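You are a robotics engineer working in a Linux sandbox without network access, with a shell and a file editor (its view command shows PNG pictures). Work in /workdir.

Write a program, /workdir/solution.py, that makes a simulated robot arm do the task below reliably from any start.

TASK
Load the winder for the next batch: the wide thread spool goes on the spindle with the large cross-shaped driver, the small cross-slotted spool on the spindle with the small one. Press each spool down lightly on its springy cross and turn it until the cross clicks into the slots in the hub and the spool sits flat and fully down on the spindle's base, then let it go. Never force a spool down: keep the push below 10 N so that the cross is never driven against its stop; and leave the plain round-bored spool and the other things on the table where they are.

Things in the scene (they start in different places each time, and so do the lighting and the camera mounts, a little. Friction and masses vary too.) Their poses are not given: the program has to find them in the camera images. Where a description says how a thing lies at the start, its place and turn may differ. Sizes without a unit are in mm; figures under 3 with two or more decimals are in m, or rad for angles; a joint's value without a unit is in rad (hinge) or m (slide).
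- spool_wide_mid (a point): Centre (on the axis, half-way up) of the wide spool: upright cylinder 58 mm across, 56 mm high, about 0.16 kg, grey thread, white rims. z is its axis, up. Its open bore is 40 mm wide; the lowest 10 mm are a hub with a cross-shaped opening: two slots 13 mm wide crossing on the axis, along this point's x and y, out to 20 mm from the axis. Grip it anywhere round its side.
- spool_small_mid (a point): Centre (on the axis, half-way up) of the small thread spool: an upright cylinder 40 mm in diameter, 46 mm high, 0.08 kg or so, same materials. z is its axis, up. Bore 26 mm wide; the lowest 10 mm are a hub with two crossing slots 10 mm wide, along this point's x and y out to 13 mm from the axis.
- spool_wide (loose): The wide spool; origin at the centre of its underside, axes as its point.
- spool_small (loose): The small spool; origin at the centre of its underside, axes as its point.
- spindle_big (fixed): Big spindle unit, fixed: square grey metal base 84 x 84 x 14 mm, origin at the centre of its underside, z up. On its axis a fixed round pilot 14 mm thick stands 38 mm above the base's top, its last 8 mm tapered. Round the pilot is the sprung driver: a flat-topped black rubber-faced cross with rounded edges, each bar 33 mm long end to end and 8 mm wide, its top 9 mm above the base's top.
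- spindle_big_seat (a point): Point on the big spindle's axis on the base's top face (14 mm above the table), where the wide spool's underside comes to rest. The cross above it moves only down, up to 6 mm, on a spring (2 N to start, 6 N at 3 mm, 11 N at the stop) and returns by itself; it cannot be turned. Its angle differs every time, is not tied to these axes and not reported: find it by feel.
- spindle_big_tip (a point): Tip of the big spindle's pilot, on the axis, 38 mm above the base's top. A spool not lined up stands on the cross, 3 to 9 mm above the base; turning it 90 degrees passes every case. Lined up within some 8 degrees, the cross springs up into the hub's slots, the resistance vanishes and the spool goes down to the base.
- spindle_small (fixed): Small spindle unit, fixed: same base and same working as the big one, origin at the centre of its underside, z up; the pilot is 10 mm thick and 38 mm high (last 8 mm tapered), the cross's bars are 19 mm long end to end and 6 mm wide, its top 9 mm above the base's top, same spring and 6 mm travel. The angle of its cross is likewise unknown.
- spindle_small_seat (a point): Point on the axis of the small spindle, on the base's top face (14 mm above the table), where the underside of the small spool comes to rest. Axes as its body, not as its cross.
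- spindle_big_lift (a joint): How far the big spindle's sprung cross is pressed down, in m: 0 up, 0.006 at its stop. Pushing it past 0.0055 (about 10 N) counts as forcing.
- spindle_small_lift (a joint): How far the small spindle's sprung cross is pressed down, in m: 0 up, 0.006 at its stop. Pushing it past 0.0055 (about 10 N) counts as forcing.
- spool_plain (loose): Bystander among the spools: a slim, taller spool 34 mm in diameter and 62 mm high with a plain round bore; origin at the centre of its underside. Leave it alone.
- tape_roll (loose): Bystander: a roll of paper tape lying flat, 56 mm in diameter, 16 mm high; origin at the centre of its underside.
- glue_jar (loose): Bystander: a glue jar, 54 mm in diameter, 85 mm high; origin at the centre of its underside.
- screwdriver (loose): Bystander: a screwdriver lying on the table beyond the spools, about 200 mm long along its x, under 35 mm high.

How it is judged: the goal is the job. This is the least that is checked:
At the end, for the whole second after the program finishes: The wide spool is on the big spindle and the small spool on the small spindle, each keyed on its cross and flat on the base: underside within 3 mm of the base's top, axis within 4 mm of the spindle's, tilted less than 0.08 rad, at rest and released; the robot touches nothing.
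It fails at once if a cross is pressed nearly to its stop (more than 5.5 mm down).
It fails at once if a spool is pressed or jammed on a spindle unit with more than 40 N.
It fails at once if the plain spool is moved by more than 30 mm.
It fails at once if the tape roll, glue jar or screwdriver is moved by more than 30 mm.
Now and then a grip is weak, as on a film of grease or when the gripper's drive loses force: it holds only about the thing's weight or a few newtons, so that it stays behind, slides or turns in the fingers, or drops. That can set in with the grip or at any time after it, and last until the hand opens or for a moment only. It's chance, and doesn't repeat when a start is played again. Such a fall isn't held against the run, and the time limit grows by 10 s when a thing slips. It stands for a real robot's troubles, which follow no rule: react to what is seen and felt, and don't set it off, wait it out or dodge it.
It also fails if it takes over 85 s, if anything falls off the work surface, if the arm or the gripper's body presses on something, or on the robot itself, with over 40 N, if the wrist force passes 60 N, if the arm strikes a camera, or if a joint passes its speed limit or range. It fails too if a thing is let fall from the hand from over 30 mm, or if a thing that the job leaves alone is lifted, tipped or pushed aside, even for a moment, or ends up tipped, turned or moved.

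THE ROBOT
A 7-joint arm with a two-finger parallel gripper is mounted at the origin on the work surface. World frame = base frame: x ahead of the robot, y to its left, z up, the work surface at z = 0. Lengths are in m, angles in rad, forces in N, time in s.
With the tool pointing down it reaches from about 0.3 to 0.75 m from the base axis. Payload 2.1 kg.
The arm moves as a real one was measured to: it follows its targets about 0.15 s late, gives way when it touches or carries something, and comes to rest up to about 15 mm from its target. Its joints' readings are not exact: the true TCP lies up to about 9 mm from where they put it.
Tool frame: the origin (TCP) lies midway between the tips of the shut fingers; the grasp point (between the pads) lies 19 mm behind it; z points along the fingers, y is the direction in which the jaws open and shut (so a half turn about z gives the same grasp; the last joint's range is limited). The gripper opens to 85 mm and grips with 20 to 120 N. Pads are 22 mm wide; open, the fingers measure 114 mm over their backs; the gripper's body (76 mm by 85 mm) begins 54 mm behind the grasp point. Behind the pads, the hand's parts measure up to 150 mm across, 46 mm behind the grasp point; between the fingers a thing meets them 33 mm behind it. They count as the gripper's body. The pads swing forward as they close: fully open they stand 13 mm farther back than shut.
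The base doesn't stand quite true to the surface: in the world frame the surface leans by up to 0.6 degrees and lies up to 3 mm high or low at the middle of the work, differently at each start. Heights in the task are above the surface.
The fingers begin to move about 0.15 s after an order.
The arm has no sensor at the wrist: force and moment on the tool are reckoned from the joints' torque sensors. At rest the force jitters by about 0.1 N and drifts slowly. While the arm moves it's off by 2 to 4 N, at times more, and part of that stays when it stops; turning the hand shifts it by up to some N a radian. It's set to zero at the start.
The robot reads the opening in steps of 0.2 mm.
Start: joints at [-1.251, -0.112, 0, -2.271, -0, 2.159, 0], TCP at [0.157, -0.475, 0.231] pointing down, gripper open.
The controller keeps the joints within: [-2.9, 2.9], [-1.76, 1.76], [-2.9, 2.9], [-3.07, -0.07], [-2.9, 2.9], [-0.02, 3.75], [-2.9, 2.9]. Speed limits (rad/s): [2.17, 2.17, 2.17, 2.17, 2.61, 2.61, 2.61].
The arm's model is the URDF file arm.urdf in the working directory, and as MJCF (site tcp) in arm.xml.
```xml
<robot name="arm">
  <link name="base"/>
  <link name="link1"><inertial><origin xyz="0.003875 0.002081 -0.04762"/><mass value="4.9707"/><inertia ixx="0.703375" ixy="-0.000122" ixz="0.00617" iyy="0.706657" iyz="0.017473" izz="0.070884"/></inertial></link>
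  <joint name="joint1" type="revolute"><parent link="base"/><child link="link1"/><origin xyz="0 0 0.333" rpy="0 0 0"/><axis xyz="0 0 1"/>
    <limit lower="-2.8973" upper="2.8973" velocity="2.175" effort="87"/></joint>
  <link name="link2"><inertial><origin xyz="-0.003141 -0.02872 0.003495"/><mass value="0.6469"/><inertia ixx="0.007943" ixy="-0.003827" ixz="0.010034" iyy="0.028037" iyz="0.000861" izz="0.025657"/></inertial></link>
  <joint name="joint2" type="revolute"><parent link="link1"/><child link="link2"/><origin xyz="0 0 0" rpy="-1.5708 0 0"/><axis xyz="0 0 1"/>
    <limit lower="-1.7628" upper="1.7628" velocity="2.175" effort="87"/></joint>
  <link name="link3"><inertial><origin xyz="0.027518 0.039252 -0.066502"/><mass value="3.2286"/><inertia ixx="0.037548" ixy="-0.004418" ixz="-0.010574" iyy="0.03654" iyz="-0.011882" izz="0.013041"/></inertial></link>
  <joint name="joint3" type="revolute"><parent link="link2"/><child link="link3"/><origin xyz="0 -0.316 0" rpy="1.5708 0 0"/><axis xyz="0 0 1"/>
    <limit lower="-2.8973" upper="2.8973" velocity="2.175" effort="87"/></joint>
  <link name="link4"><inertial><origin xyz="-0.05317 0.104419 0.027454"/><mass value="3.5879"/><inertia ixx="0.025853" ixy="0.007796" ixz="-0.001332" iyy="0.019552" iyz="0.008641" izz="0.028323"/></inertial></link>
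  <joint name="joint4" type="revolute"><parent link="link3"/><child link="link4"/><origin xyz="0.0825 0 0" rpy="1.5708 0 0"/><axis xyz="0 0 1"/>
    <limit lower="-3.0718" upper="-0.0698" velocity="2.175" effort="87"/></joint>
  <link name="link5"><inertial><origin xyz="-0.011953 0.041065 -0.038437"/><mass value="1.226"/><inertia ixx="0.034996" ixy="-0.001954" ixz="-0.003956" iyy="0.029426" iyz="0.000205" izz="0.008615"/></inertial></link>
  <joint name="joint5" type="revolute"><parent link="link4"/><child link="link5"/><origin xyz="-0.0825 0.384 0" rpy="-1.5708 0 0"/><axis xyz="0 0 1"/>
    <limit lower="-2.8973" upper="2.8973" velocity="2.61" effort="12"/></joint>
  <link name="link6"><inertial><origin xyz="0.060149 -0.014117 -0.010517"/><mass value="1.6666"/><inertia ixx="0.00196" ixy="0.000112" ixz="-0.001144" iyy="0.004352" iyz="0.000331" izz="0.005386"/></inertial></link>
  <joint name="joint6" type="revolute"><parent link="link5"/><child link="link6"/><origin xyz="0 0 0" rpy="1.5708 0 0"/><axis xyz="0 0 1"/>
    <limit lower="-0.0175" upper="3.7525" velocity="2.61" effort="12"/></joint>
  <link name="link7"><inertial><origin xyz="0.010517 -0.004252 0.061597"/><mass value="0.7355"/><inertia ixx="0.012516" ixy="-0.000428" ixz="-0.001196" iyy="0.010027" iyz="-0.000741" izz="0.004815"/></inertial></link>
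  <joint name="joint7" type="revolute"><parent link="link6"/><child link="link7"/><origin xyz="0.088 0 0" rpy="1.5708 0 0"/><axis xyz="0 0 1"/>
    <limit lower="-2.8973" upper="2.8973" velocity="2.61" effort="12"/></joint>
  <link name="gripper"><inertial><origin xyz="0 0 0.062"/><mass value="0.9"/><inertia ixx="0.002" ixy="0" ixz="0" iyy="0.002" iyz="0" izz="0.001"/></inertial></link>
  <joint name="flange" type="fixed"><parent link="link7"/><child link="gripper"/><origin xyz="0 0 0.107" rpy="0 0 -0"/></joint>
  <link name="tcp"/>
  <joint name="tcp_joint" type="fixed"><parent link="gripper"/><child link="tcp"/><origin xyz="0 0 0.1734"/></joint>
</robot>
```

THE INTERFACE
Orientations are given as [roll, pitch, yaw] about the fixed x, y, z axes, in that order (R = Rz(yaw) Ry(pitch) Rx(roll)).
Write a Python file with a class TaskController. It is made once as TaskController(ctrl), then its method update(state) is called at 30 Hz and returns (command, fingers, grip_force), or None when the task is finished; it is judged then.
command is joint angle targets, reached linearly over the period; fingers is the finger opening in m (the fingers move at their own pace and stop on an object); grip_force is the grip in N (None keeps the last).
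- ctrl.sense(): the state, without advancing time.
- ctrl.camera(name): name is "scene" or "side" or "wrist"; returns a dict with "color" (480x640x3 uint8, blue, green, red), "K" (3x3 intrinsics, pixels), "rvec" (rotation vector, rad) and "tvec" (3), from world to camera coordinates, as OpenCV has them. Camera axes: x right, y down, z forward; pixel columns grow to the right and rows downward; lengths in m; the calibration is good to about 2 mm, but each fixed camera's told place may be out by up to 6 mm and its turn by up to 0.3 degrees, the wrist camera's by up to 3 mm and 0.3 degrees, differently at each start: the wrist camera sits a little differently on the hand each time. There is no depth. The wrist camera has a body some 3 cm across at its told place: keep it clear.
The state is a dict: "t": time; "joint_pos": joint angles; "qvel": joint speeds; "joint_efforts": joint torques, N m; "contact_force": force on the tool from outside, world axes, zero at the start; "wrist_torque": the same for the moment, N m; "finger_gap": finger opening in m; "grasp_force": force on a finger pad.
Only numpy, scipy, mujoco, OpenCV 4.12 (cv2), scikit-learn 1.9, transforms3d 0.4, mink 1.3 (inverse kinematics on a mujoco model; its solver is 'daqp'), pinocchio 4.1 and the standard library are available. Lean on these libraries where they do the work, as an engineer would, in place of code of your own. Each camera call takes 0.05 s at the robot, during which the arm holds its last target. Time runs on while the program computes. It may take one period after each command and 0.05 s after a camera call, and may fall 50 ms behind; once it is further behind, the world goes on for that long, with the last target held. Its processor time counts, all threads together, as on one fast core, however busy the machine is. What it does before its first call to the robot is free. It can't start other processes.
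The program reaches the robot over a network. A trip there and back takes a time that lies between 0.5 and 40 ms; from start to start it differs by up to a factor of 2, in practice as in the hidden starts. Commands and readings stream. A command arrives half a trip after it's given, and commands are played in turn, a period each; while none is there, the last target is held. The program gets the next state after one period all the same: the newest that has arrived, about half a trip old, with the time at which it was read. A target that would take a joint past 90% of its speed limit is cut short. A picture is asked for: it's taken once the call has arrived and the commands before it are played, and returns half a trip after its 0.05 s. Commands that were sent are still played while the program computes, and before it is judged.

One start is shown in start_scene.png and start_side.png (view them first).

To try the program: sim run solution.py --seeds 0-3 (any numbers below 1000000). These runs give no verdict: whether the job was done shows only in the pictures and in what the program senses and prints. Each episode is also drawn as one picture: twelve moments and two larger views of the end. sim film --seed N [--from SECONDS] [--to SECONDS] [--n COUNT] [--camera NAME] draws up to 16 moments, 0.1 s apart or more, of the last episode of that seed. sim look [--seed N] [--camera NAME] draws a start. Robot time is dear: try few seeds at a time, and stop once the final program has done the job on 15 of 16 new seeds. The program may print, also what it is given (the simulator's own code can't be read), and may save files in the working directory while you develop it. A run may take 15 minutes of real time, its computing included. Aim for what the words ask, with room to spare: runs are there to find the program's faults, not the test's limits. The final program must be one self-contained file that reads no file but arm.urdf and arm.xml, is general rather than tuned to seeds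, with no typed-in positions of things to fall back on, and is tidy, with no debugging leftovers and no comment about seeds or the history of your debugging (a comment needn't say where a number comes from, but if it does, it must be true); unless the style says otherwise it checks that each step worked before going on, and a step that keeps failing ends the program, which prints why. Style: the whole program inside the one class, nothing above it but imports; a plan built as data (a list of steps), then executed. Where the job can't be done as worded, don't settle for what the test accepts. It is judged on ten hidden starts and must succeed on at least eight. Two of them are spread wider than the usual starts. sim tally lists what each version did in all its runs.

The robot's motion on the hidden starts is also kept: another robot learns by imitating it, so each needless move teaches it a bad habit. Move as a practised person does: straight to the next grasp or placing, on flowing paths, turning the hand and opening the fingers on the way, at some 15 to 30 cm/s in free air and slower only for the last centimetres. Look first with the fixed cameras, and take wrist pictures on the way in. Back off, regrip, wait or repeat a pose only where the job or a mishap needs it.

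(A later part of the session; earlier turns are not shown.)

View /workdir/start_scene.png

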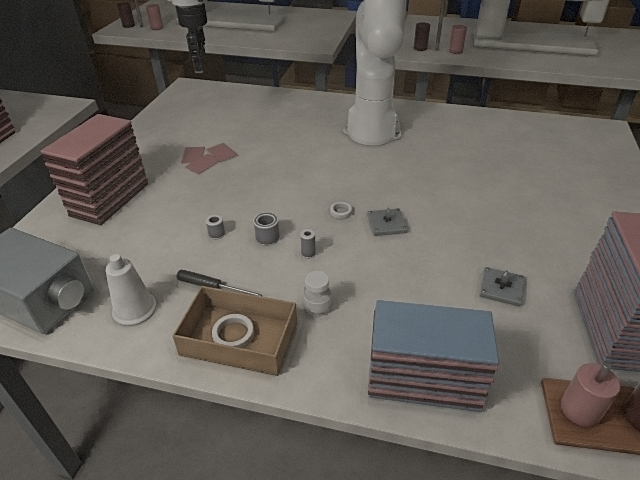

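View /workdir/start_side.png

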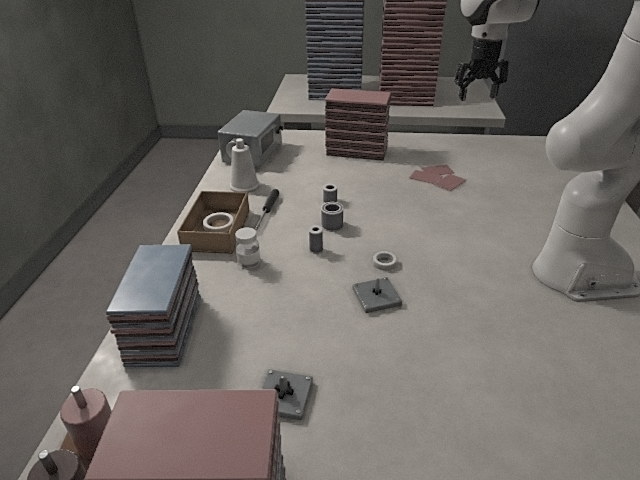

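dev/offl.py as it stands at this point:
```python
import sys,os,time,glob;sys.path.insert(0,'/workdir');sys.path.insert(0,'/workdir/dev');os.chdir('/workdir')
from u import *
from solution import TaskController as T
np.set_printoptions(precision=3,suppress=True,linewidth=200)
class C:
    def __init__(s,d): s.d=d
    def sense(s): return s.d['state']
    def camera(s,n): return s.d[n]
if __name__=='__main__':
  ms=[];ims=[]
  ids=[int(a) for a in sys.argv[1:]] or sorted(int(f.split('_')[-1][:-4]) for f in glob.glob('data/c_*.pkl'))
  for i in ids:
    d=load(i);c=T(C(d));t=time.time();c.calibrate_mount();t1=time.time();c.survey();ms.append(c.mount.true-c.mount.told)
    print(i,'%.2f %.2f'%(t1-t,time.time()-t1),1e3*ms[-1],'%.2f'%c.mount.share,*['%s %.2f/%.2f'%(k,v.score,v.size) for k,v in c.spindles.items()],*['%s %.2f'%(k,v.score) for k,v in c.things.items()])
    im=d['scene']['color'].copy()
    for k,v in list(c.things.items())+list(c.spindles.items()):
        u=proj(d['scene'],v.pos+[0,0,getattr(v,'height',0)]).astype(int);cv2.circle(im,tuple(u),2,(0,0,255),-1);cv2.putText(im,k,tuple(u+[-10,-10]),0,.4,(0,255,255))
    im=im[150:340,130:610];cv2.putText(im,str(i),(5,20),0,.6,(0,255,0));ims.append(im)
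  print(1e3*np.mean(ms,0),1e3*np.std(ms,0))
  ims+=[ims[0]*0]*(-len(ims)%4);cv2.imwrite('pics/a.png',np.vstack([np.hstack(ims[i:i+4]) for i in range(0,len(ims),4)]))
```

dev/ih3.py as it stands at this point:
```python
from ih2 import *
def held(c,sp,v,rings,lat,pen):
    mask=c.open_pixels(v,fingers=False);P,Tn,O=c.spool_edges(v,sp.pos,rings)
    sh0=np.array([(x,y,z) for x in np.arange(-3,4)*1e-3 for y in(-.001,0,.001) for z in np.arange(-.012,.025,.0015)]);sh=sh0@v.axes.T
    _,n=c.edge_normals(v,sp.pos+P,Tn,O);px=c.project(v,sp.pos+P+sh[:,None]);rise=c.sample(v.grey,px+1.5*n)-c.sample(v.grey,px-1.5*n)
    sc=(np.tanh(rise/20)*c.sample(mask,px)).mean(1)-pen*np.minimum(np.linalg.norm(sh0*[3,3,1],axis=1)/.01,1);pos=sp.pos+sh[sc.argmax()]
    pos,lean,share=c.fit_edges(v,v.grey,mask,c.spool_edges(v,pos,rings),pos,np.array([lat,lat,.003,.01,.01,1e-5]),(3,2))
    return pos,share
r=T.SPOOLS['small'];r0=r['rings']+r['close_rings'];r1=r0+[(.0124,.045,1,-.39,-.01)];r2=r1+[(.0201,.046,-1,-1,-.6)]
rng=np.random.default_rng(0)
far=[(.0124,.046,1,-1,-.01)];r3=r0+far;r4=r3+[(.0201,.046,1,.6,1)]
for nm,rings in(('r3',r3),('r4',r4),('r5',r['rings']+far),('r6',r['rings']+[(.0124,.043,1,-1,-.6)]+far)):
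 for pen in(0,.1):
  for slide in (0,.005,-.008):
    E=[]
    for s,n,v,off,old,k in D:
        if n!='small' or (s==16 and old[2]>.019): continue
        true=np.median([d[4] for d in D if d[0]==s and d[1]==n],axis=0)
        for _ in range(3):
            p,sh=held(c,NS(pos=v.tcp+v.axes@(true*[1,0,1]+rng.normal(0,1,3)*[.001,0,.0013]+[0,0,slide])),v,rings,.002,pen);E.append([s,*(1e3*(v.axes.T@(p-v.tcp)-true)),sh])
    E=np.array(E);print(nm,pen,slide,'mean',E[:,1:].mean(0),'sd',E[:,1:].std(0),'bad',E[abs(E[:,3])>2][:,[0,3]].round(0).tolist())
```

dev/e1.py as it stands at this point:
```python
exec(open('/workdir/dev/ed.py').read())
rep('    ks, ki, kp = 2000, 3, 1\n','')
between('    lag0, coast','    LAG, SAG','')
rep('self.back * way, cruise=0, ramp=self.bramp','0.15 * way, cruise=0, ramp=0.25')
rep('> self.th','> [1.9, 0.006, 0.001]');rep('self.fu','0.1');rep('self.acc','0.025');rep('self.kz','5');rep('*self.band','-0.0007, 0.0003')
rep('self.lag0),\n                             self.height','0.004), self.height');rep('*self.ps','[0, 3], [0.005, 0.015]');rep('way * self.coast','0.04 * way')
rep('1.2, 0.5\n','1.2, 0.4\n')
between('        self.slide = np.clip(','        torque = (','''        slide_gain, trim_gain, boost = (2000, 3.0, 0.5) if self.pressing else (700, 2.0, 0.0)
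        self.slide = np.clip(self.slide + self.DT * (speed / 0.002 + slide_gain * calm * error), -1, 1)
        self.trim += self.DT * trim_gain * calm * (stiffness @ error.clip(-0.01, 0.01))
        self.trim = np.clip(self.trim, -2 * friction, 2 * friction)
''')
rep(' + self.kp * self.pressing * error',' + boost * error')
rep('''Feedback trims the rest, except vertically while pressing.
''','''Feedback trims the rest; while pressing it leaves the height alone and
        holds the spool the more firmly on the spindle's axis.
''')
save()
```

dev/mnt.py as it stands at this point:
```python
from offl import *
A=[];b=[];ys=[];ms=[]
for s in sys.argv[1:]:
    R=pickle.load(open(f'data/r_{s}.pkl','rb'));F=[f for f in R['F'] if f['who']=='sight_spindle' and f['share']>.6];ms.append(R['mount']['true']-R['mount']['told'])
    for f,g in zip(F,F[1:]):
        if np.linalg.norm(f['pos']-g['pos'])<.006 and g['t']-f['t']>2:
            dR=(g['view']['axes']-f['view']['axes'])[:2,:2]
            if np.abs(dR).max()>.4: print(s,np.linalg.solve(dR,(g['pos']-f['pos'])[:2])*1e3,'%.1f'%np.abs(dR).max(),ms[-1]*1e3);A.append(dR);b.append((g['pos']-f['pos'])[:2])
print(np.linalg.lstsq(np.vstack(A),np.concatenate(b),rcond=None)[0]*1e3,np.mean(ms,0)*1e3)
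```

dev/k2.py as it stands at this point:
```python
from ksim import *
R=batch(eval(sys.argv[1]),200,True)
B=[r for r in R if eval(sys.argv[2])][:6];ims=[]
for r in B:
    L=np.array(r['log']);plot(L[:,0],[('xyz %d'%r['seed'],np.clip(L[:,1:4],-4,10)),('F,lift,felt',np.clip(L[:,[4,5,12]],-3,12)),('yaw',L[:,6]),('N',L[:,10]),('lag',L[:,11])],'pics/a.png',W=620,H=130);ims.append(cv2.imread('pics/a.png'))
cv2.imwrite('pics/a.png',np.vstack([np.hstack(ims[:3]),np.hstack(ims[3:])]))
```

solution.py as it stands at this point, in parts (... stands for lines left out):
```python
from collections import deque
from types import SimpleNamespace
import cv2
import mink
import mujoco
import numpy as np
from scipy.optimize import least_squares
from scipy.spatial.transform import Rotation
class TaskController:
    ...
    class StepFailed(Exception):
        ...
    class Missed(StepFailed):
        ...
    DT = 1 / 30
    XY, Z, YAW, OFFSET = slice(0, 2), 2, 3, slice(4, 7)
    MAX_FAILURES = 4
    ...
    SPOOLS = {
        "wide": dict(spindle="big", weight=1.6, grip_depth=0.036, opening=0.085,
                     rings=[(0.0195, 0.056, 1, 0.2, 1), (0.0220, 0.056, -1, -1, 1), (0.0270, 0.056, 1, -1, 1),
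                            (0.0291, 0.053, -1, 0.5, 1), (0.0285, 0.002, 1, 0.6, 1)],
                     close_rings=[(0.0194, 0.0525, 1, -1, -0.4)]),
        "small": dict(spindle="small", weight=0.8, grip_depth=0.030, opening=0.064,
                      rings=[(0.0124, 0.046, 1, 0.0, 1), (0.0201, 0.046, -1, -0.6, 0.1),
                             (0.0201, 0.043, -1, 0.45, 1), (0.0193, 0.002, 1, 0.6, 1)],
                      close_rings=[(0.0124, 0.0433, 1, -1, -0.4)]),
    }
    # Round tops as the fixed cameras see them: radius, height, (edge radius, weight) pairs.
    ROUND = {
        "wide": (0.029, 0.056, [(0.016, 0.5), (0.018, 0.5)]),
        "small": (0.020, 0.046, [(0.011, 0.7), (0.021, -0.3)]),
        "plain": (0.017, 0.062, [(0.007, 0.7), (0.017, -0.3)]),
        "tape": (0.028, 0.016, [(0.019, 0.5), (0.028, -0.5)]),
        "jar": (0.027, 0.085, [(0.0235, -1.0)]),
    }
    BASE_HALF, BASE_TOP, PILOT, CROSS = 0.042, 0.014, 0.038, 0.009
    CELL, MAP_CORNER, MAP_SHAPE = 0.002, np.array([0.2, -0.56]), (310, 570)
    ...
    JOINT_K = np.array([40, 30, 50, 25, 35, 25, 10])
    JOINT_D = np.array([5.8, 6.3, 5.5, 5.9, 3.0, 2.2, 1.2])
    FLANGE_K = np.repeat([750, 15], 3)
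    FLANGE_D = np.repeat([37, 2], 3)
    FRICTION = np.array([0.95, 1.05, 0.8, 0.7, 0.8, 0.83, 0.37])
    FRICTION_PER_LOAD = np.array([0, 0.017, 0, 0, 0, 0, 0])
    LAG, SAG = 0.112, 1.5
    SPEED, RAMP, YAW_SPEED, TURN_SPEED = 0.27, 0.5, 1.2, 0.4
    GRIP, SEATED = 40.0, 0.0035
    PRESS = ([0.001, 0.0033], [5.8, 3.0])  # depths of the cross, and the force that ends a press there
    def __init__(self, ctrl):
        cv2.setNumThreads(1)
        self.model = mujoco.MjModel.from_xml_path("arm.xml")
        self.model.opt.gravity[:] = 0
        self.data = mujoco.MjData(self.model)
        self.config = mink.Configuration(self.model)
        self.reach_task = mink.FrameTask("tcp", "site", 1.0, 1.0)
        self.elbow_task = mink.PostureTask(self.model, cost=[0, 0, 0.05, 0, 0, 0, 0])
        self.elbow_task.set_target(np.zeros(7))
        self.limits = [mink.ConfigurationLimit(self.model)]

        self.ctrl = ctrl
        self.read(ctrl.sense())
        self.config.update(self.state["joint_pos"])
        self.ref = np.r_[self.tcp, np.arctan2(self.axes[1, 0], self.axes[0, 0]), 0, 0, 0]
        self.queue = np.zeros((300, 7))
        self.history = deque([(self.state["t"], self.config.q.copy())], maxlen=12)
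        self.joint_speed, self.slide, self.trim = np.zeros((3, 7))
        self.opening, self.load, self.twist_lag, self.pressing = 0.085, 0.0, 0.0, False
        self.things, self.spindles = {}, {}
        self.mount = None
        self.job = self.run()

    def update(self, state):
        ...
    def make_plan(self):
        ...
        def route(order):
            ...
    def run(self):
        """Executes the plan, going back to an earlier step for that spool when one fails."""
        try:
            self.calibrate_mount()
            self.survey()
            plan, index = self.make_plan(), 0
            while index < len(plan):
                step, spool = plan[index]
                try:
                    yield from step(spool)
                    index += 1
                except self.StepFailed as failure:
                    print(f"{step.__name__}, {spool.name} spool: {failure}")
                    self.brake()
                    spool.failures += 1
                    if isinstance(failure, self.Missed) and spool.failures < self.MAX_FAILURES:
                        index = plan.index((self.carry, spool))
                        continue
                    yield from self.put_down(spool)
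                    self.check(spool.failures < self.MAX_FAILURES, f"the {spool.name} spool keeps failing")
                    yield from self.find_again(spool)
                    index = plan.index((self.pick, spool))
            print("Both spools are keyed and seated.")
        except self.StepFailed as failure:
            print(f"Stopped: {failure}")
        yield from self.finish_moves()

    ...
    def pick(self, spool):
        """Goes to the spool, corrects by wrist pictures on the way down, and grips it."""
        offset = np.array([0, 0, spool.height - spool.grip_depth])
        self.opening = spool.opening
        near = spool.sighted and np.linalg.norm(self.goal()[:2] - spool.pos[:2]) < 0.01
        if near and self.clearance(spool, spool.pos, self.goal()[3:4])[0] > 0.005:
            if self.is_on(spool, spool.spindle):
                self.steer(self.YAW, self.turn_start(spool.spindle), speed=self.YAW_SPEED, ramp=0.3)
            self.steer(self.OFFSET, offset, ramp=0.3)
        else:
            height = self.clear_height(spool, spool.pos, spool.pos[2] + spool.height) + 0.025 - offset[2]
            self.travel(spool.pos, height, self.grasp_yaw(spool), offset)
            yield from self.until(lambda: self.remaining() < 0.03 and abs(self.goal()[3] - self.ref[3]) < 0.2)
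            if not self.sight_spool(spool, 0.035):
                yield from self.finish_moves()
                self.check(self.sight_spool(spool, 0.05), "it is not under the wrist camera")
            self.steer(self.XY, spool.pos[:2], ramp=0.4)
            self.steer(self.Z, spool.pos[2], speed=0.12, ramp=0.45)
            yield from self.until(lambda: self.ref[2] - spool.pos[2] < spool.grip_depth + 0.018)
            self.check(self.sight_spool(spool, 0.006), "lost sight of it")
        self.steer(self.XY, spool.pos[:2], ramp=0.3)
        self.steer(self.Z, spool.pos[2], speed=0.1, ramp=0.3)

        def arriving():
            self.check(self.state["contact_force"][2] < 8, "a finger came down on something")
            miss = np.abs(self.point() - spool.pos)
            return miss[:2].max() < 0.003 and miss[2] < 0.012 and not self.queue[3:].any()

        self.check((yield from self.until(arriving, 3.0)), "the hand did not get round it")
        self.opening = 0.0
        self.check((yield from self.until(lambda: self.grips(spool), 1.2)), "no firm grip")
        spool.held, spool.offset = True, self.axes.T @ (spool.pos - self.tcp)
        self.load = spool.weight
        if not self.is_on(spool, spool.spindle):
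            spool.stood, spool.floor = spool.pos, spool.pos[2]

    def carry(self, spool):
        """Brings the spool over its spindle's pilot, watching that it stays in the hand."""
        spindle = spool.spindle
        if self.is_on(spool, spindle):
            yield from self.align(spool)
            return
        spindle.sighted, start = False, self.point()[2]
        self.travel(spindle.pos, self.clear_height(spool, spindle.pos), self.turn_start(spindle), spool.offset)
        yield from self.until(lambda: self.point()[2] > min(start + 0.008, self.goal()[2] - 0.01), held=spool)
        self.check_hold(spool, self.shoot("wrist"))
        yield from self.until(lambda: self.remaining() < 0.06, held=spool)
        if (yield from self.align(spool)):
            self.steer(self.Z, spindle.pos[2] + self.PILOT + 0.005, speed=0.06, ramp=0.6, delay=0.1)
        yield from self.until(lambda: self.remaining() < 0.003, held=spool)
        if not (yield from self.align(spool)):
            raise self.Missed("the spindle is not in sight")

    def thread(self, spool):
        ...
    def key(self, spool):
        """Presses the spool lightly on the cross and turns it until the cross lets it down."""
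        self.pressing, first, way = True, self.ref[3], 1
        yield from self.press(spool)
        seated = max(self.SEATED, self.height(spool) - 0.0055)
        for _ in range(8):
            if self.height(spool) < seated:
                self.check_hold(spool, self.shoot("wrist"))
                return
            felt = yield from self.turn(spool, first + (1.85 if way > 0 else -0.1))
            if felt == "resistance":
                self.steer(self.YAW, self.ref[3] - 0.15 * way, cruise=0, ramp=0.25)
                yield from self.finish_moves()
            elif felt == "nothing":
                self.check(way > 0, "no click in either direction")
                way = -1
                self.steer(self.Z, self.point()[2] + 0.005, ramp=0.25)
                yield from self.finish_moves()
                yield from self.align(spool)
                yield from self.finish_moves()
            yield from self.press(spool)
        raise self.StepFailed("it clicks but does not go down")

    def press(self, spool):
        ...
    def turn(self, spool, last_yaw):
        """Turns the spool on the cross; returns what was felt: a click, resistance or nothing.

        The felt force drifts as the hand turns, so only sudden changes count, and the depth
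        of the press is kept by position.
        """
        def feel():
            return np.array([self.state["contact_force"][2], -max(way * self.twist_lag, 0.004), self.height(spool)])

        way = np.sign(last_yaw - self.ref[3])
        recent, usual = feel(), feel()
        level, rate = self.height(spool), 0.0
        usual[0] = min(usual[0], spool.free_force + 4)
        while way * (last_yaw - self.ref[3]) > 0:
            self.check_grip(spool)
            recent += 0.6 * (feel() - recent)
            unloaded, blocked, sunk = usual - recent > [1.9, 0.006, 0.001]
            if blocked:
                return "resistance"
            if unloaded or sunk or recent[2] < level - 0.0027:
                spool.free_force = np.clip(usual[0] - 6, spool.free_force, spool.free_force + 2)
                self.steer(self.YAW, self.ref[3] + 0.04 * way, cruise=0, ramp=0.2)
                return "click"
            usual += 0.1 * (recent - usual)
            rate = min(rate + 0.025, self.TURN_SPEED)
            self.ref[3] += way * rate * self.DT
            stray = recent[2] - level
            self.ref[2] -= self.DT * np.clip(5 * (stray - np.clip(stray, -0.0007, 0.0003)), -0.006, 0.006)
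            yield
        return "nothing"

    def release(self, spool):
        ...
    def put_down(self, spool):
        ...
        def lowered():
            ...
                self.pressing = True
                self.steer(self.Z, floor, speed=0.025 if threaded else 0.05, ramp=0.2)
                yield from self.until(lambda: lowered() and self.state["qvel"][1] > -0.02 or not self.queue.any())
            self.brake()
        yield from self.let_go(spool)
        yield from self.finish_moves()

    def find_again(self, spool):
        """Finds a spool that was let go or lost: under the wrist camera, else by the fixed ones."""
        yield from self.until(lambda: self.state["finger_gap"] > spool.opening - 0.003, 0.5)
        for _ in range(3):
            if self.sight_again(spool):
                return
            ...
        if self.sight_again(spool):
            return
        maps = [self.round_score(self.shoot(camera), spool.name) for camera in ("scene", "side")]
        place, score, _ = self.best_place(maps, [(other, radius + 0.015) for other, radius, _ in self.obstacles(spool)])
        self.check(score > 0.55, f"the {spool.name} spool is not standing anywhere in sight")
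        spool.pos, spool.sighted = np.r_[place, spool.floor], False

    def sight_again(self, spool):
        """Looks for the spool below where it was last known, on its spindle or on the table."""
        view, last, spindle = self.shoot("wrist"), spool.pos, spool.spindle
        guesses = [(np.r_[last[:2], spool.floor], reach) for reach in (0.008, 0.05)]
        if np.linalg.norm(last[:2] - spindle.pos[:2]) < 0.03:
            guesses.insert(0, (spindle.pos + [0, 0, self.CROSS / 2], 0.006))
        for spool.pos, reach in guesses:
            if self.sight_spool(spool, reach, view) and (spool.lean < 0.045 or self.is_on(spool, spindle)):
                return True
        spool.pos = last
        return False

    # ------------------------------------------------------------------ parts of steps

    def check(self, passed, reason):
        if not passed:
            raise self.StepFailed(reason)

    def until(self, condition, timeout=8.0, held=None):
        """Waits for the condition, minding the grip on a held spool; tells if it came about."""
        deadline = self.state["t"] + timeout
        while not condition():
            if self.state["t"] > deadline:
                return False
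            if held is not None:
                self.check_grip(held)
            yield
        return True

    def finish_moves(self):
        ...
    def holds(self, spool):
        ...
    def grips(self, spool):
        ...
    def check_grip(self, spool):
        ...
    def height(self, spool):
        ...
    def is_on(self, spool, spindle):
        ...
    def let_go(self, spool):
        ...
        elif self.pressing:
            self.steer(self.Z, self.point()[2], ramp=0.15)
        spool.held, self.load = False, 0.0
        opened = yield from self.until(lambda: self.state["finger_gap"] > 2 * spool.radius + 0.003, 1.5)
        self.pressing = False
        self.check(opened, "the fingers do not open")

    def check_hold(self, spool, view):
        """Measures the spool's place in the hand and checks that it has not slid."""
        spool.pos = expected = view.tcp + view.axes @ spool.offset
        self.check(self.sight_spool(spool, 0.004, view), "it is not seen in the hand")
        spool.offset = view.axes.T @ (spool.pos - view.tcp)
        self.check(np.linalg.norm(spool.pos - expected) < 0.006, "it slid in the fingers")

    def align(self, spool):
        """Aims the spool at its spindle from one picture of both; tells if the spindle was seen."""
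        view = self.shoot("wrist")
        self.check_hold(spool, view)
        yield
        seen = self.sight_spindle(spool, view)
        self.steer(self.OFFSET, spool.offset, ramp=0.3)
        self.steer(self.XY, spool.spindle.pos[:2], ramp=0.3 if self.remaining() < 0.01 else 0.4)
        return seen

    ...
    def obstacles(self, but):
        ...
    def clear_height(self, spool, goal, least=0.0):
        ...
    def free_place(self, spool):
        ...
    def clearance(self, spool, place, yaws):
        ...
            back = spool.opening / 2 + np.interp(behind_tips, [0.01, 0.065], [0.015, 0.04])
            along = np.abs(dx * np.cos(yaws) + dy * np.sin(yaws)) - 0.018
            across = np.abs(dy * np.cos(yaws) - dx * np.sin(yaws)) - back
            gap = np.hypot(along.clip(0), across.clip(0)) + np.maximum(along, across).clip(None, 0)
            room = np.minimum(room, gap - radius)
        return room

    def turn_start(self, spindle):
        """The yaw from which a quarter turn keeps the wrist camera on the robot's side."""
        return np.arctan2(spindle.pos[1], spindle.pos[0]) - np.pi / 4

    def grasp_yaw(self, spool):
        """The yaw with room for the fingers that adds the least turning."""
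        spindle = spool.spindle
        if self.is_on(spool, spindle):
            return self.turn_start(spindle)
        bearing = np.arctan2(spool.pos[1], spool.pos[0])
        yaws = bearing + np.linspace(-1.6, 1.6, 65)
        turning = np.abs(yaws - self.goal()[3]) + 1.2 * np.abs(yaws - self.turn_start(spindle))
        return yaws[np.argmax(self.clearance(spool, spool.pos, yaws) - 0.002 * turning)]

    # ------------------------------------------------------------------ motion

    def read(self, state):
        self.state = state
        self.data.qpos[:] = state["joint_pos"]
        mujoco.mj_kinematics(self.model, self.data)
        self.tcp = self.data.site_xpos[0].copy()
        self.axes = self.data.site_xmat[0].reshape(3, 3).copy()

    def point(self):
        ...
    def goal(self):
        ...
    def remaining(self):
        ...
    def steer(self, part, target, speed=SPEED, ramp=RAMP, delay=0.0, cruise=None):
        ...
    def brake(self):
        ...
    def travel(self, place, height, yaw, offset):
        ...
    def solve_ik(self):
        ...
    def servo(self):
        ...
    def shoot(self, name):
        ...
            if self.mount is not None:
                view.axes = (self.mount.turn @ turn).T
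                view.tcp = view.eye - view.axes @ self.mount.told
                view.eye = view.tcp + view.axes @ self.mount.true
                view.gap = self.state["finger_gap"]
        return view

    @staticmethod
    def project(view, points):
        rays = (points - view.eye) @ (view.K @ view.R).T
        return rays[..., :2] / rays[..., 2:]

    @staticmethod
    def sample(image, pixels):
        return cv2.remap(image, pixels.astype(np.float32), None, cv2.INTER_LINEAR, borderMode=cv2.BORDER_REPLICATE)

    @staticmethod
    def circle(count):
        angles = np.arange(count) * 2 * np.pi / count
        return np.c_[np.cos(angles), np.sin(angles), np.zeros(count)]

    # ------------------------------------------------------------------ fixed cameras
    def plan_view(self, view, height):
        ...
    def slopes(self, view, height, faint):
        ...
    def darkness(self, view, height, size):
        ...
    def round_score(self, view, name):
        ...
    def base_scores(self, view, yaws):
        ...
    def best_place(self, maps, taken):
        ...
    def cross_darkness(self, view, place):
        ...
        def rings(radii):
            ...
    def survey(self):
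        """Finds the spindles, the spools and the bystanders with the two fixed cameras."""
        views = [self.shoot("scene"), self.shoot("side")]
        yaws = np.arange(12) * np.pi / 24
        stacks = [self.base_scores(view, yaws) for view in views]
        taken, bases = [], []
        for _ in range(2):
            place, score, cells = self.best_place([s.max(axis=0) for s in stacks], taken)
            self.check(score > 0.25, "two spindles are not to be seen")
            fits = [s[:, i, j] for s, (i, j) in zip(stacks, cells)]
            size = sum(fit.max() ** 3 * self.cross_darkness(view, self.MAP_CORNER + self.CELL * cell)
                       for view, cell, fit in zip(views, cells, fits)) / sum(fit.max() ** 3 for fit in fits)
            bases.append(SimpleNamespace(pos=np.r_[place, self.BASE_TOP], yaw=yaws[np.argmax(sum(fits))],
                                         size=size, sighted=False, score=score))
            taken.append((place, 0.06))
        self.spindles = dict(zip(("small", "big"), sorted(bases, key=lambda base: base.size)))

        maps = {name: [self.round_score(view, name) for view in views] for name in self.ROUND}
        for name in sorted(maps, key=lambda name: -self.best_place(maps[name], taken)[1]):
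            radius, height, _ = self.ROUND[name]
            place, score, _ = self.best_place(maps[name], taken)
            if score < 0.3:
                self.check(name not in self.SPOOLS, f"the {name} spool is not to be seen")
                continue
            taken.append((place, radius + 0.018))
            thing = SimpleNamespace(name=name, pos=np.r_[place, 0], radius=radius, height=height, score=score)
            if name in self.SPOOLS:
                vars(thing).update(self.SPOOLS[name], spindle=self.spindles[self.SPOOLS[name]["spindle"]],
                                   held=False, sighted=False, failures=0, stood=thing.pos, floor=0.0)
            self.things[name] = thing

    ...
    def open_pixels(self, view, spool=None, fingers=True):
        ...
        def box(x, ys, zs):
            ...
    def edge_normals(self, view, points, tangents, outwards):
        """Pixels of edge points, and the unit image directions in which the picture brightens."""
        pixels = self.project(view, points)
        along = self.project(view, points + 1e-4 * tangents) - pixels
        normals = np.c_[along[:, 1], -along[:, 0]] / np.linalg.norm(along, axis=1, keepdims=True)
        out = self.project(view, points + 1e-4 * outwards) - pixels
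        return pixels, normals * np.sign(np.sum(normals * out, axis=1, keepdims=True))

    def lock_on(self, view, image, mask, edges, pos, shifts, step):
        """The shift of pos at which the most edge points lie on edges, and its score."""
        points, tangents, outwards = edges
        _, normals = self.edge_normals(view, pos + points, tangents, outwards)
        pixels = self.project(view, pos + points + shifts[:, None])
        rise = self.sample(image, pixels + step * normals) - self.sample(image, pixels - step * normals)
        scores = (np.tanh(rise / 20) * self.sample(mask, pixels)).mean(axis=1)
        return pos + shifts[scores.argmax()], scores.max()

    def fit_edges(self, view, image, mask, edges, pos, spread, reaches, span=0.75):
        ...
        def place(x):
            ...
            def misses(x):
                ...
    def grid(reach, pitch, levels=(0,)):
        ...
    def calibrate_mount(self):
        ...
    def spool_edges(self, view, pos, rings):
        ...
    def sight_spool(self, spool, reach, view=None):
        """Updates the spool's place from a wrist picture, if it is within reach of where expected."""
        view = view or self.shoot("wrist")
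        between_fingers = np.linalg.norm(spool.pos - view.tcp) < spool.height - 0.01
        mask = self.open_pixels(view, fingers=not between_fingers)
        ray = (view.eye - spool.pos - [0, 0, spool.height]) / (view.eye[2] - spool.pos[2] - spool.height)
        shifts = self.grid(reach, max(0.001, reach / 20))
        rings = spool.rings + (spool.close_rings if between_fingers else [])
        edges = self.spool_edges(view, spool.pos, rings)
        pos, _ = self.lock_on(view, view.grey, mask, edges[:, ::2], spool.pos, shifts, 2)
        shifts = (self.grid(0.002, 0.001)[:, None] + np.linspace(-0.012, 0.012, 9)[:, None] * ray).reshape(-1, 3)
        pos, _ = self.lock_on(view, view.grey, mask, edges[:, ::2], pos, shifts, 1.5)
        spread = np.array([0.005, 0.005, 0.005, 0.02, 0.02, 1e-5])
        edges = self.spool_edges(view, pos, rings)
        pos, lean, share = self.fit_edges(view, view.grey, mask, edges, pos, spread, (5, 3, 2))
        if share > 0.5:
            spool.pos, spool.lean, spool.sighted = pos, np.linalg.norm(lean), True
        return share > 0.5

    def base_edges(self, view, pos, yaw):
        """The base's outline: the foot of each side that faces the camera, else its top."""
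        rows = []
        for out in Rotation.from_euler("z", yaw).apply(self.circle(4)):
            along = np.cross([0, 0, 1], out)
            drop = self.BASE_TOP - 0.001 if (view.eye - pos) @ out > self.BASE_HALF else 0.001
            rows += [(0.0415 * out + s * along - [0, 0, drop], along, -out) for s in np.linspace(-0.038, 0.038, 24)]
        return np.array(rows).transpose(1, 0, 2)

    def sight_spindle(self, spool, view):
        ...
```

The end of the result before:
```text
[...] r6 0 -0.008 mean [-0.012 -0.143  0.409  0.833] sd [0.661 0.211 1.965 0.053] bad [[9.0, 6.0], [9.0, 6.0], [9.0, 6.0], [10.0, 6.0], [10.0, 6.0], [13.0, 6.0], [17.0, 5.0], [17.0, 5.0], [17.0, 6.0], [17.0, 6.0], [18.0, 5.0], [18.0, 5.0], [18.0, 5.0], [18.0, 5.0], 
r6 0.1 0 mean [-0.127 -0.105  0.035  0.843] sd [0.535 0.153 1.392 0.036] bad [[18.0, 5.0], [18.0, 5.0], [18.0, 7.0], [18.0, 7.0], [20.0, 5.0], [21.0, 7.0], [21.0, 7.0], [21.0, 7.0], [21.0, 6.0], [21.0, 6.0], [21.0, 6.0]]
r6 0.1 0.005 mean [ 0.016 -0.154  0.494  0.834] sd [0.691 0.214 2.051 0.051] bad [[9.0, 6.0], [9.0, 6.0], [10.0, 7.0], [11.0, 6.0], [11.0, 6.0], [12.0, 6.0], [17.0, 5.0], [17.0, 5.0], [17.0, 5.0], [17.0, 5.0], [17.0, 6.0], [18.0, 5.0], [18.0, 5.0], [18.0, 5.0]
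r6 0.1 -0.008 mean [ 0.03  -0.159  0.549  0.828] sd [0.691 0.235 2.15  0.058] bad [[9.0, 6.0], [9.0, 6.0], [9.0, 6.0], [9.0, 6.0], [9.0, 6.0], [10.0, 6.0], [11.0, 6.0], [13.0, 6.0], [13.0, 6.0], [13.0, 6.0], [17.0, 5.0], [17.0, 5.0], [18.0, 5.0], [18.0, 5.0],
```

```bash
cd /workdir/dev; python - <<'EOF'
s=open('ih3.py').read()
import re
s=s.replace("np.array([lat,lat,.003,.01,.01,1e-5])","np.array([lat[0],lat[0],lat[1],.01,.01,1e-5])").replace("rings,.002,pen)","rings,lat,pen)").replace("print(nm,pen","print(nm,lat,pen")
s=re.sub(r"for nm,rings in.*\n for pen in.*\n","for nm,rings in(('r0',r0),('r1',r1)):\n for pen,lat in((.1,(.001,.001)),(.15,(.001,.0007)),(.1,(.0004,.001))):\n",s)
open('ih3.py','w').write(s)
EOF
python ih3.py | cut -c1-260
```

```text
r0 (0.001, 0.001) 0.1 0 mean [-0.065 -0.142  0.252  0.831] sd [0.45  0.154 0.806 0.035] bad [[21.0, -6.0], [21.0, -6.0], [21.0, -6.0]]
r0 (0.001, 0.001) 0.1 0.005 mean [-0.013 -0.16   0.374  0.833] sd [0.435 0.151 0.836 0.032] bad [[21.0, -6.0], [21.0, -6.0], [21.0, 7.0]]
r0 (0.001, 0.001) 0.1 -0.008 mean [-0.083 -0.139  0.189  0.828] sd [0.5   0.156 1.112 0.046] bad [[7.0, -6.0], [21.0, -6.0], [21.0, -7.0], [21.0, 4.0], [21.0, -7.0], [21.0, -4.0], [21.0, -5.0], [21.0, -5.0]]
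r0 (0.001, 0.0007) 0.15 0 mean [-0.036 -0.154  0.324  0.829] sd [0.459 0.144 0.871 0.045] bad [[7.0, -4.0], [21.0, -6.0], [21.0, -4.0], [21.0, 2.0], [21.0, 3.0], [21.0, -7.0]]
r0 (0.001, 0.0007) 0.15 0.005 mean [ 0.082 -0.192  0.599  0.826] sd [0.435 0.17  0.955 0.049] bad [[11.0, 3.0], [12.0, 3.0], [18.0, 2.0], [20.0, 2.0], [21.0, -6.0], [21.0, 2.0], [21.0, 2.0], [21.0, 8.0], [21.0, 7.0], [22.0, 4.0], [22.0, 3.0], [22.0, 3.0]]
r0 (0.001, 0.0007) 0.15 -0.008 mean [-0.046 -0.151  0.302  0.828] sd [0.478 0.16  0.892 0.04 ] bad [[12.0, 3.0], [19.0, -6.0], [21.0, -6.0], [21.0, -5.0], [21.0, -5.0], [21.0, 2.0]]
r0 (0.0004, 0.001) 0.1 0 mean [-0.004 -0.193  0.389  0.827] sd [0.451 0.148 0.71  0.044] bad [[21.0, -6.0], [21.0, 4.0], [22.0, 5.0]]
r0 (0.0004, 0.001) 0.1 0.005 mean [ 0.042 -0.204  0.453  0.827] sd [0.467 0.173 0.697 0.044] bad [[12.0, 2.0], [21.0, -6.0], [21.0, 5.0], [21.0, 3.0]]
r0 (0.0004, 0.001) 0.1 -0.008 mean [-0.09  -0.183  0.122  0.822] sd [0.663 0.197 1.447 0.048] bad [[7.0, -6.0], [12.0, 2.0], [12.0, 2.0], [15.0, -7.0], [19.0, -5.0], [21.0, -7.0], [21.0, -6.0], [21.0, -7.0], [21.0, -6.0], [21.0, -6.0], [21.0, -7.0], [21.0, -4.
r1 (0.001, 0.001) 0.1 0 mean [-0.033 -0.145  0.348  0.824] sd [0.393 0.143 0.455 0.038] bad [[21.0, 4.0]]
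r1 (0.001, 0.001) 0.1 0.005 mean [ 0.014 -0.16   0.439  0.823] sd [0.402 0.144 0.548 0.041] bad [[21.0, 4.0], [21.0, 5.0]]
r1 (0.001, 0.001) 0.1 -0.008 mean [-0.024 -0.151  0.377  0.823] sd [0.432 0.139 0.78  0.042] bad [[21.0, 7.0], [21.0, 7.0], [21.0, -4.0]]
r1 (0.001, 0.0007) 0.15 0 mean [ 0.011 -0.162  0.455  0.82 ] sd [0.424 0.154 0.717 0.047] bad [[20.0, 2.0], [21.0, -5.0], [21.0, 4.0], [21.0, 4.0], [21.0, 4.0], [21.0, 3.0]]
r1 (0.001, 0.0007) 0.15 0.005 mean [ 0.077 -0.188  0.595  0.819] sd [0.422 0.152 0.705 0.045] bad [[11.0, 2.0], [18.0, 2.0], [21.0, 4.0], [21.0, 4.0], [21.0, 4.0], [21.0, 3.0], [22.0, 3.0]]
r1 (0.001, 0.0007) 0.15 -0.008 mean [-0.027 -0.15   0.346  0.816] sd [0.58  0.152 1.475 0.052] bad [[7.0, -4.0], [15.0, -6.0], [18.0, 3.0], [19.0, -5.0], [21.0, -6.0], [21.0, -4.0], [21.0, -4.0], [21.0, 8.0], [21.0, 8.0], [21.0, 7.0], [21.0, 7.0], [21.0, 7.0],
r1 (0.0004, 0.001) 0.1 0 mean [ 0.044 -0.196  0.494  0.818] sd [0.455 0.153 0.771 0.045] bad [[21.0, 5.0], [21.0, 2.0], [21.0, 4.0], [21.0, 3.0], [21.0, 3.0], [21.0, 7.0]]
r1 (0.0004, 0.001) 0.1 0.005 mean [ 0.089 -0.208  0.546  0.818] sd [0.434 0.167 0.704 0.05 ] bad [[12.0, 2.0], [18.0, 3.0], [18.0, 2.0], [21.0, 3.0], [21.0, 3.0], [21.0, 2.0], [21.0, 7.0], [22.0, 3.0]]
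r1 (0.0004, 0.001) 0.1 -0.008 mean [-0.025 -0.188  0.347  0.817] sd [0.545 0.156 1.156 0.05 ] bad [[18.0, 2.0], [21.0, -7.0], [21.0, -6.0], [21.0, 8.0], [21.0, 8.0], [21.0, 3.0], [21.0, 3.0], [21.0, 3.0], [21.0, -7.0], [21.0, -4.0]]
```

```bash
cd /workdir; cat > dev/e1.py <<'EOF'
exec(open('/workdir/dev/ed.py').read())
rep("close_rings=[(0.0124, 0.0433, 1, -1, -0.4)])","close_rings=[(0.0124, 0.0433, 1, -1, -0.4), (0.0124, 0.045, 1, -0.39, -0.01)])")
# in-hand measurement
between('    def check_hold(','    def align(','''    def check_hold(self, spool, view, slack=0.006):
        """Measures the spool's place in the hand and checks that it has not slid."""
        spool.pos = view.tcp + view.axes @ spool.offset
        mask = self.open_pixels(view, fingers=False)
        edges = self.spool_edges(view, spool.pos, spool.rings + spool.close_rings)
        shifts = self.grid(0.003, 0.001, np.arange(-0.012, 0.025, 0.0015))
        shifts = shifts[np.abs(shifts[:, 1]) < 0.0015]
        doubt = np.minimum(10 * np.linalg.norm(shifts * [3, 3, 1], axis=1), 0.1)
        pos, _ = self.lock_on(view, view.grey, mask, edges, spool.pos, shifts @ view.axes.T, 1.5, doubt)
        spread = np.array([0.001, 0.001, 0.001, 0.01, 0.01, 1e-5])
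        pos, _, share = self.fit_edges(view, view.grey, mask, edges, pos, spread, (3, 2))
        self.check(share > 0.55, "it is not seen upright in the hand")
        slide = np.linalg.norm(pos - spool.pos)
        spool.pos, spool.offset = pos, view.axes.T @ (pos - view.tcp)
        self.check(slide < slack, "it slid in the fingers")

''')
rep("pos, shifts, step):","pos, shifts, step, doubt=0):")
rep('''"""The shift of pos at which the most edge points lie on edges, and its score."""''','''"""The shift of pos at which the most edge points lie on edges, less its doubt, and its score."""''')
rep("* self.sample(mask, pixels)).mean(axis=1)\n","* self.sample(mask, pixels)).mean(axis=1) - doubt\n")
rep("self.axes.T @ (spool.pos - self.tcp)\n        self.load","self.axes.T @ (spool.pos - self.tcp) * [1, 0, 1]\n        self.load")
rep('''            yield from self.align(spool)
            return
''','''            self.check_hold(spool, self.shoot("wrist"), slack=0.012)
            yield from self.align(spool)
            return
''')
# leaning on the pilot
rep('''            if self.is_on(spool, spool.spindle):
                self.steer(self.YAW, self.turn_start(spool.spindle), speed=self.YAW_SPEED, ramp=0.3)
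''','''            if self.is_on(spool, spool.spindle):
                self.steer(self.YAW, self.grasp_yaw(spool), speed=self.YAW_SPEED, ramp=0.3)
''')
between('    def grasp_yaw(','    # -----','''    def grasp_yaw(self, spool):
        """The yaw with room for the fingers that adds the least turning.

        A spool that leans on its pilot is gripped along its lean, so that the fingers right it.
        """
        yaws = self.bearing(spool.pos) + np.linspace(-1.6, 1.6, 65)
        turning = np.abs(yaws - self.goal()[3])
        if self.is_on(spool, spool.spindle):
            askew = np.abs(spool.lean[1] * np.cos(yaws) - spool.lean[0] * np.sin(yaws))
            return yaws[np.argmin(np.maximum(askew, 0.03) + 0.01 * turning)]
        turning += 1.2 * np.abs(yaws - self.turn_start(spool.spindle))
        return yaws[np.argmax(self.clearance(spool, spool.pos, yaws) - 0.002 * turning)]

''')
rep('''    def turn_start(''','''    @staticmethod
    def bearing(place):
        return np.arctan2(place[1], place[0])

    def turn_start(''')
rep("np.arctan2(spindle.pos[1], spindle.pos[0]) - np.pi / 4","self.bearing(spindle.pos) - np.pi / 4")
rep("np.arctan2(self.axes[1, 0], self.axes[0, 0])","self.bearing(self.axes[:, 0])")
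between('    def sight_again(','    # -----','''    def sight_again(self, spool):
        """Looks for the spool below where it was last known, on its spindle or on the table."""
        view, last = self.shoot("wrist"), spool.pos
        if np.linalg.norm(last[:2] - spool.spindle.pos[:2]) < 0.03 and self.sight_on_pilot(spool, view):
            return True
        for reach in (0.008, 0.05):
            spool.pos = np.r_[last[:2], spool.floor]
            if self.sight_spool(spool, reach, view) and np.linalg.norm(spool.lean) < 0.045:
                return True
        spool.pos = last
        return False

''')
rep("spool.pos, spool.lean, spool.sighted = pos, np.linalg.norm(lean), True","spool.pos, spool.lean, spool.sighted = pos, lean, True")
rep('''    def base_edges(''','''    def sight_on_pilot(self, spool, view):
        """Finds how a spool that was let go on its pilot stands there; unkeyed, it may lean far."""
        axis, mask = spool.spindle.pos, self.open_pixels(view)
        upright = self.spool_edges(view, axis, spool.rings + spool.close_rings)
        shifts = self.grid(0.003, 0.001, np.arange(-0.002, 0.014, 0.002))
        tries = []
        for lean in self.grid(0.36, 0.09):
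            if np.linalg.norm(lean) < 0.42:
                edges = upright @ cv2.Rodrigues(lean)[0].T
                pos, score = self.lock_on(view, view.grey, mask, edges[:, ::2], axis, shifts, 2)
                tries.append((score, pos, lean, edges))
        _, pos, lean, edges = max(tries, key=lambda attempt: attempt[0])
        spread = np.array([0.001, 0.001, 0.002, 0.02, 0.02, 1e-5])
        pos, more, share = self.fit_edges(view, view.grey, mask, edges, pos, spread, (4, 3, 2))
        if share > 0.5:
            spool.pos, spool.lean, spool.sighted = np.r_[axis[:2], pos[2]], lean + more, True
            spool.opening = 0.085 if np.linalg.norm(spool.lean) > 0.1 else spool.opening
        return share > 0.5

    def base_edges(''')
rep("failures=0, stood=thing.pos, floor=0.0)","failures=0, stood=thing.pos, floor=0.0, lean=np.zeros(3))")
between('        self.pressing, first, way','        yield from self.press(spool)','''        way = 1 if self.ref[3] < self.bearing(spool.spindle.pos) else -1
        self.pressing, ends = True, [self.ref[3] + 1.85 * way, self.ref[3] - 0.1 * way]
''')
between('            felt = yield from self.turn','            yield from self.press(spool)\n        raise','''            if not (yield from self.turn(spool, ends[0])):
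                ends.pop(0)
                self.check(ends, "no click in either direction")
                self.steer(self.Z, self.point()[2] + 0.005, ramp=0.25)
                yield from self.finish_moves()
                yield from self.align(spool)
                yield from self.finish_moves()
''')
rep("returns what was felt: a click, resistance or nothing.","tells if the push vanished, it sank or it caught.")
rep('''                return "resistance"
''','''                self.steer(self.YAW, self.ref[3] - 0.15 * way, cruise=0, ramp=0.25)
                yield from self.finish_moves()
                return True
''')
rep('return "click"','return True');rep('return "nothing"','return False')
save()
EOF
python dev/e1.py; cd dev; cat > ln.py <<'EOF'
from offl import *
from types import SimpleNamespace as NS
ims=[]
for s in (16,7,9,17,20,21,22):
    R=pickle.load(open(f'data/r_{s}.pkl','rb'));c=T(C(load(s)));c.calibrate_mount();L=R['L']
    for k,(n,im,st) in enumerate(R['shots']):
        l=[l for l in L if l['t']<st['t']-.01]
        if not l or not(l[-1]['step']=='find_again' or (s>=20 and l[-1]['step']=='release')) or n!='wrist': continue
        nm=l[-1]['loc']['name'];seat=[x for x in l if x['step']=='thread' and x['loc']['name']==nm]
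        if not seat: continue
        c.ctrl=C({'wrist':im,'state':st});v=c.shoot('wrist');sp=NS(**T.SPOOLS[nm]);sp.spindle=NS(pos=seat[-1]['loc']['seat']);sp.height=T.ROUND[nm][1];got=[]
        fe=T.fit_edges
        def spy(*a,**k): r=fe(c,*a,**k);got.append((r,a[3]));return r
        c.fit_edges=spy;t=time.time();ok=c.sight_on_pilot(sp,v);t=time.time()-t;del c.fit_edges;r,e=got[0]
        print(s,nm,k,ok,'%.3f'%t,1e3*(r[0]-sp.spindle.pos),getattr(sp,'lean',None),'%.2f'%r[2])
        I=cv2.convertScaleAbs(im['color'],alpha=1.3)
        for u in c.project(v,r[0]+e[0]@cv2.Rodrigues(r[1])[0].T).round().astype(int): cv2.circle(I,tuple(u),1,(0,0,255),-1)
        ims.append(I[170:,200:560])
ims+=[ims[0]*0]*(-len(ims)%5);cv2.imwrite('pics/a.png',np.vstack([np.hstack(ims[i:i+5]) for i in range(0,len(ims),5)]))
EOF
python ln.py
```

View /workdir/pics/a.png

```text
16 small 10 True 0.062 [-0.983  0.046  4.959] [-0.202 -0.242 -0.   ] 0.84
16 small 11 True 0.062 [-0.929  0.181  4.855] [-0.202 -0.244 -0.   ] 0.82
16 small 12 True 0.061 [-0.876  0.187  4.922] [-0.201 -0.244 -0.   ] 0.86
16 small 13 True 0.056 [ 1.27  -3.407  8.726] [-0.209 -0.211  0.   ] 0.98
16 small 17 True 0.059 [-0.203  1.671  6.967] [-0.186  0.201 -0.   ] 0.86
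16 small 18 True 0.060 [0.303 1.948 6.175] [-0.187  0.193 -0.   ] 0.83
16 small 19 True 0.061 [0.275 2.099 6.075] [-0.183  0.195 -0.   ] 0.84
16 small 20 True 0.059 [2.991 0.048 9.641] [-0.187  0.187  0.   ] 0.96
16 small 21 True 0.061 [ 3.065  0.139 10.032] [-0.186  0.184  0.   ] 0.96
7 wide 17 True 0.103 [ 0.473  0.807 -1.881] [ 0.003 -0.055 -0.   ] 0.87
9 wide 17 True 0.101 [-1.196 -0.451  8.045] [-0.019 -0.019 -0.   ] 0.86
17 wide 17 True 0.104 [ 0.401 -1.376  7.687] [-0.011 -0.013 -0.   ] 0.90
20 small 10 True 0.060 [ 0.429  0.167 -0.589] [-0.012 -0.02   0.   ] 0.99
20 wide 19 True 0.096 [-0.566 -0.1    0.063] [-0.009 -0.023 -0.   ] 0.89
21 wide 11 True 0.103 [ 0.215  0.002 -0.252] [-0.011 -0.002 -0.   ] 0.92
21 small 26 True 0.059 [ 0.199  0.48  -1.311] [-0.009 -0.002 -0.   ] 0.85
22 small 13 True 0.057 [-0.367 -0.165 -0.097] [-0.016 -0.003 -0.   ] 0.97
22 wide 21 True 0.096 [-2.104 -0.387  0.03 ] [-0.009 -0.007 -0.   ] 0.94
```

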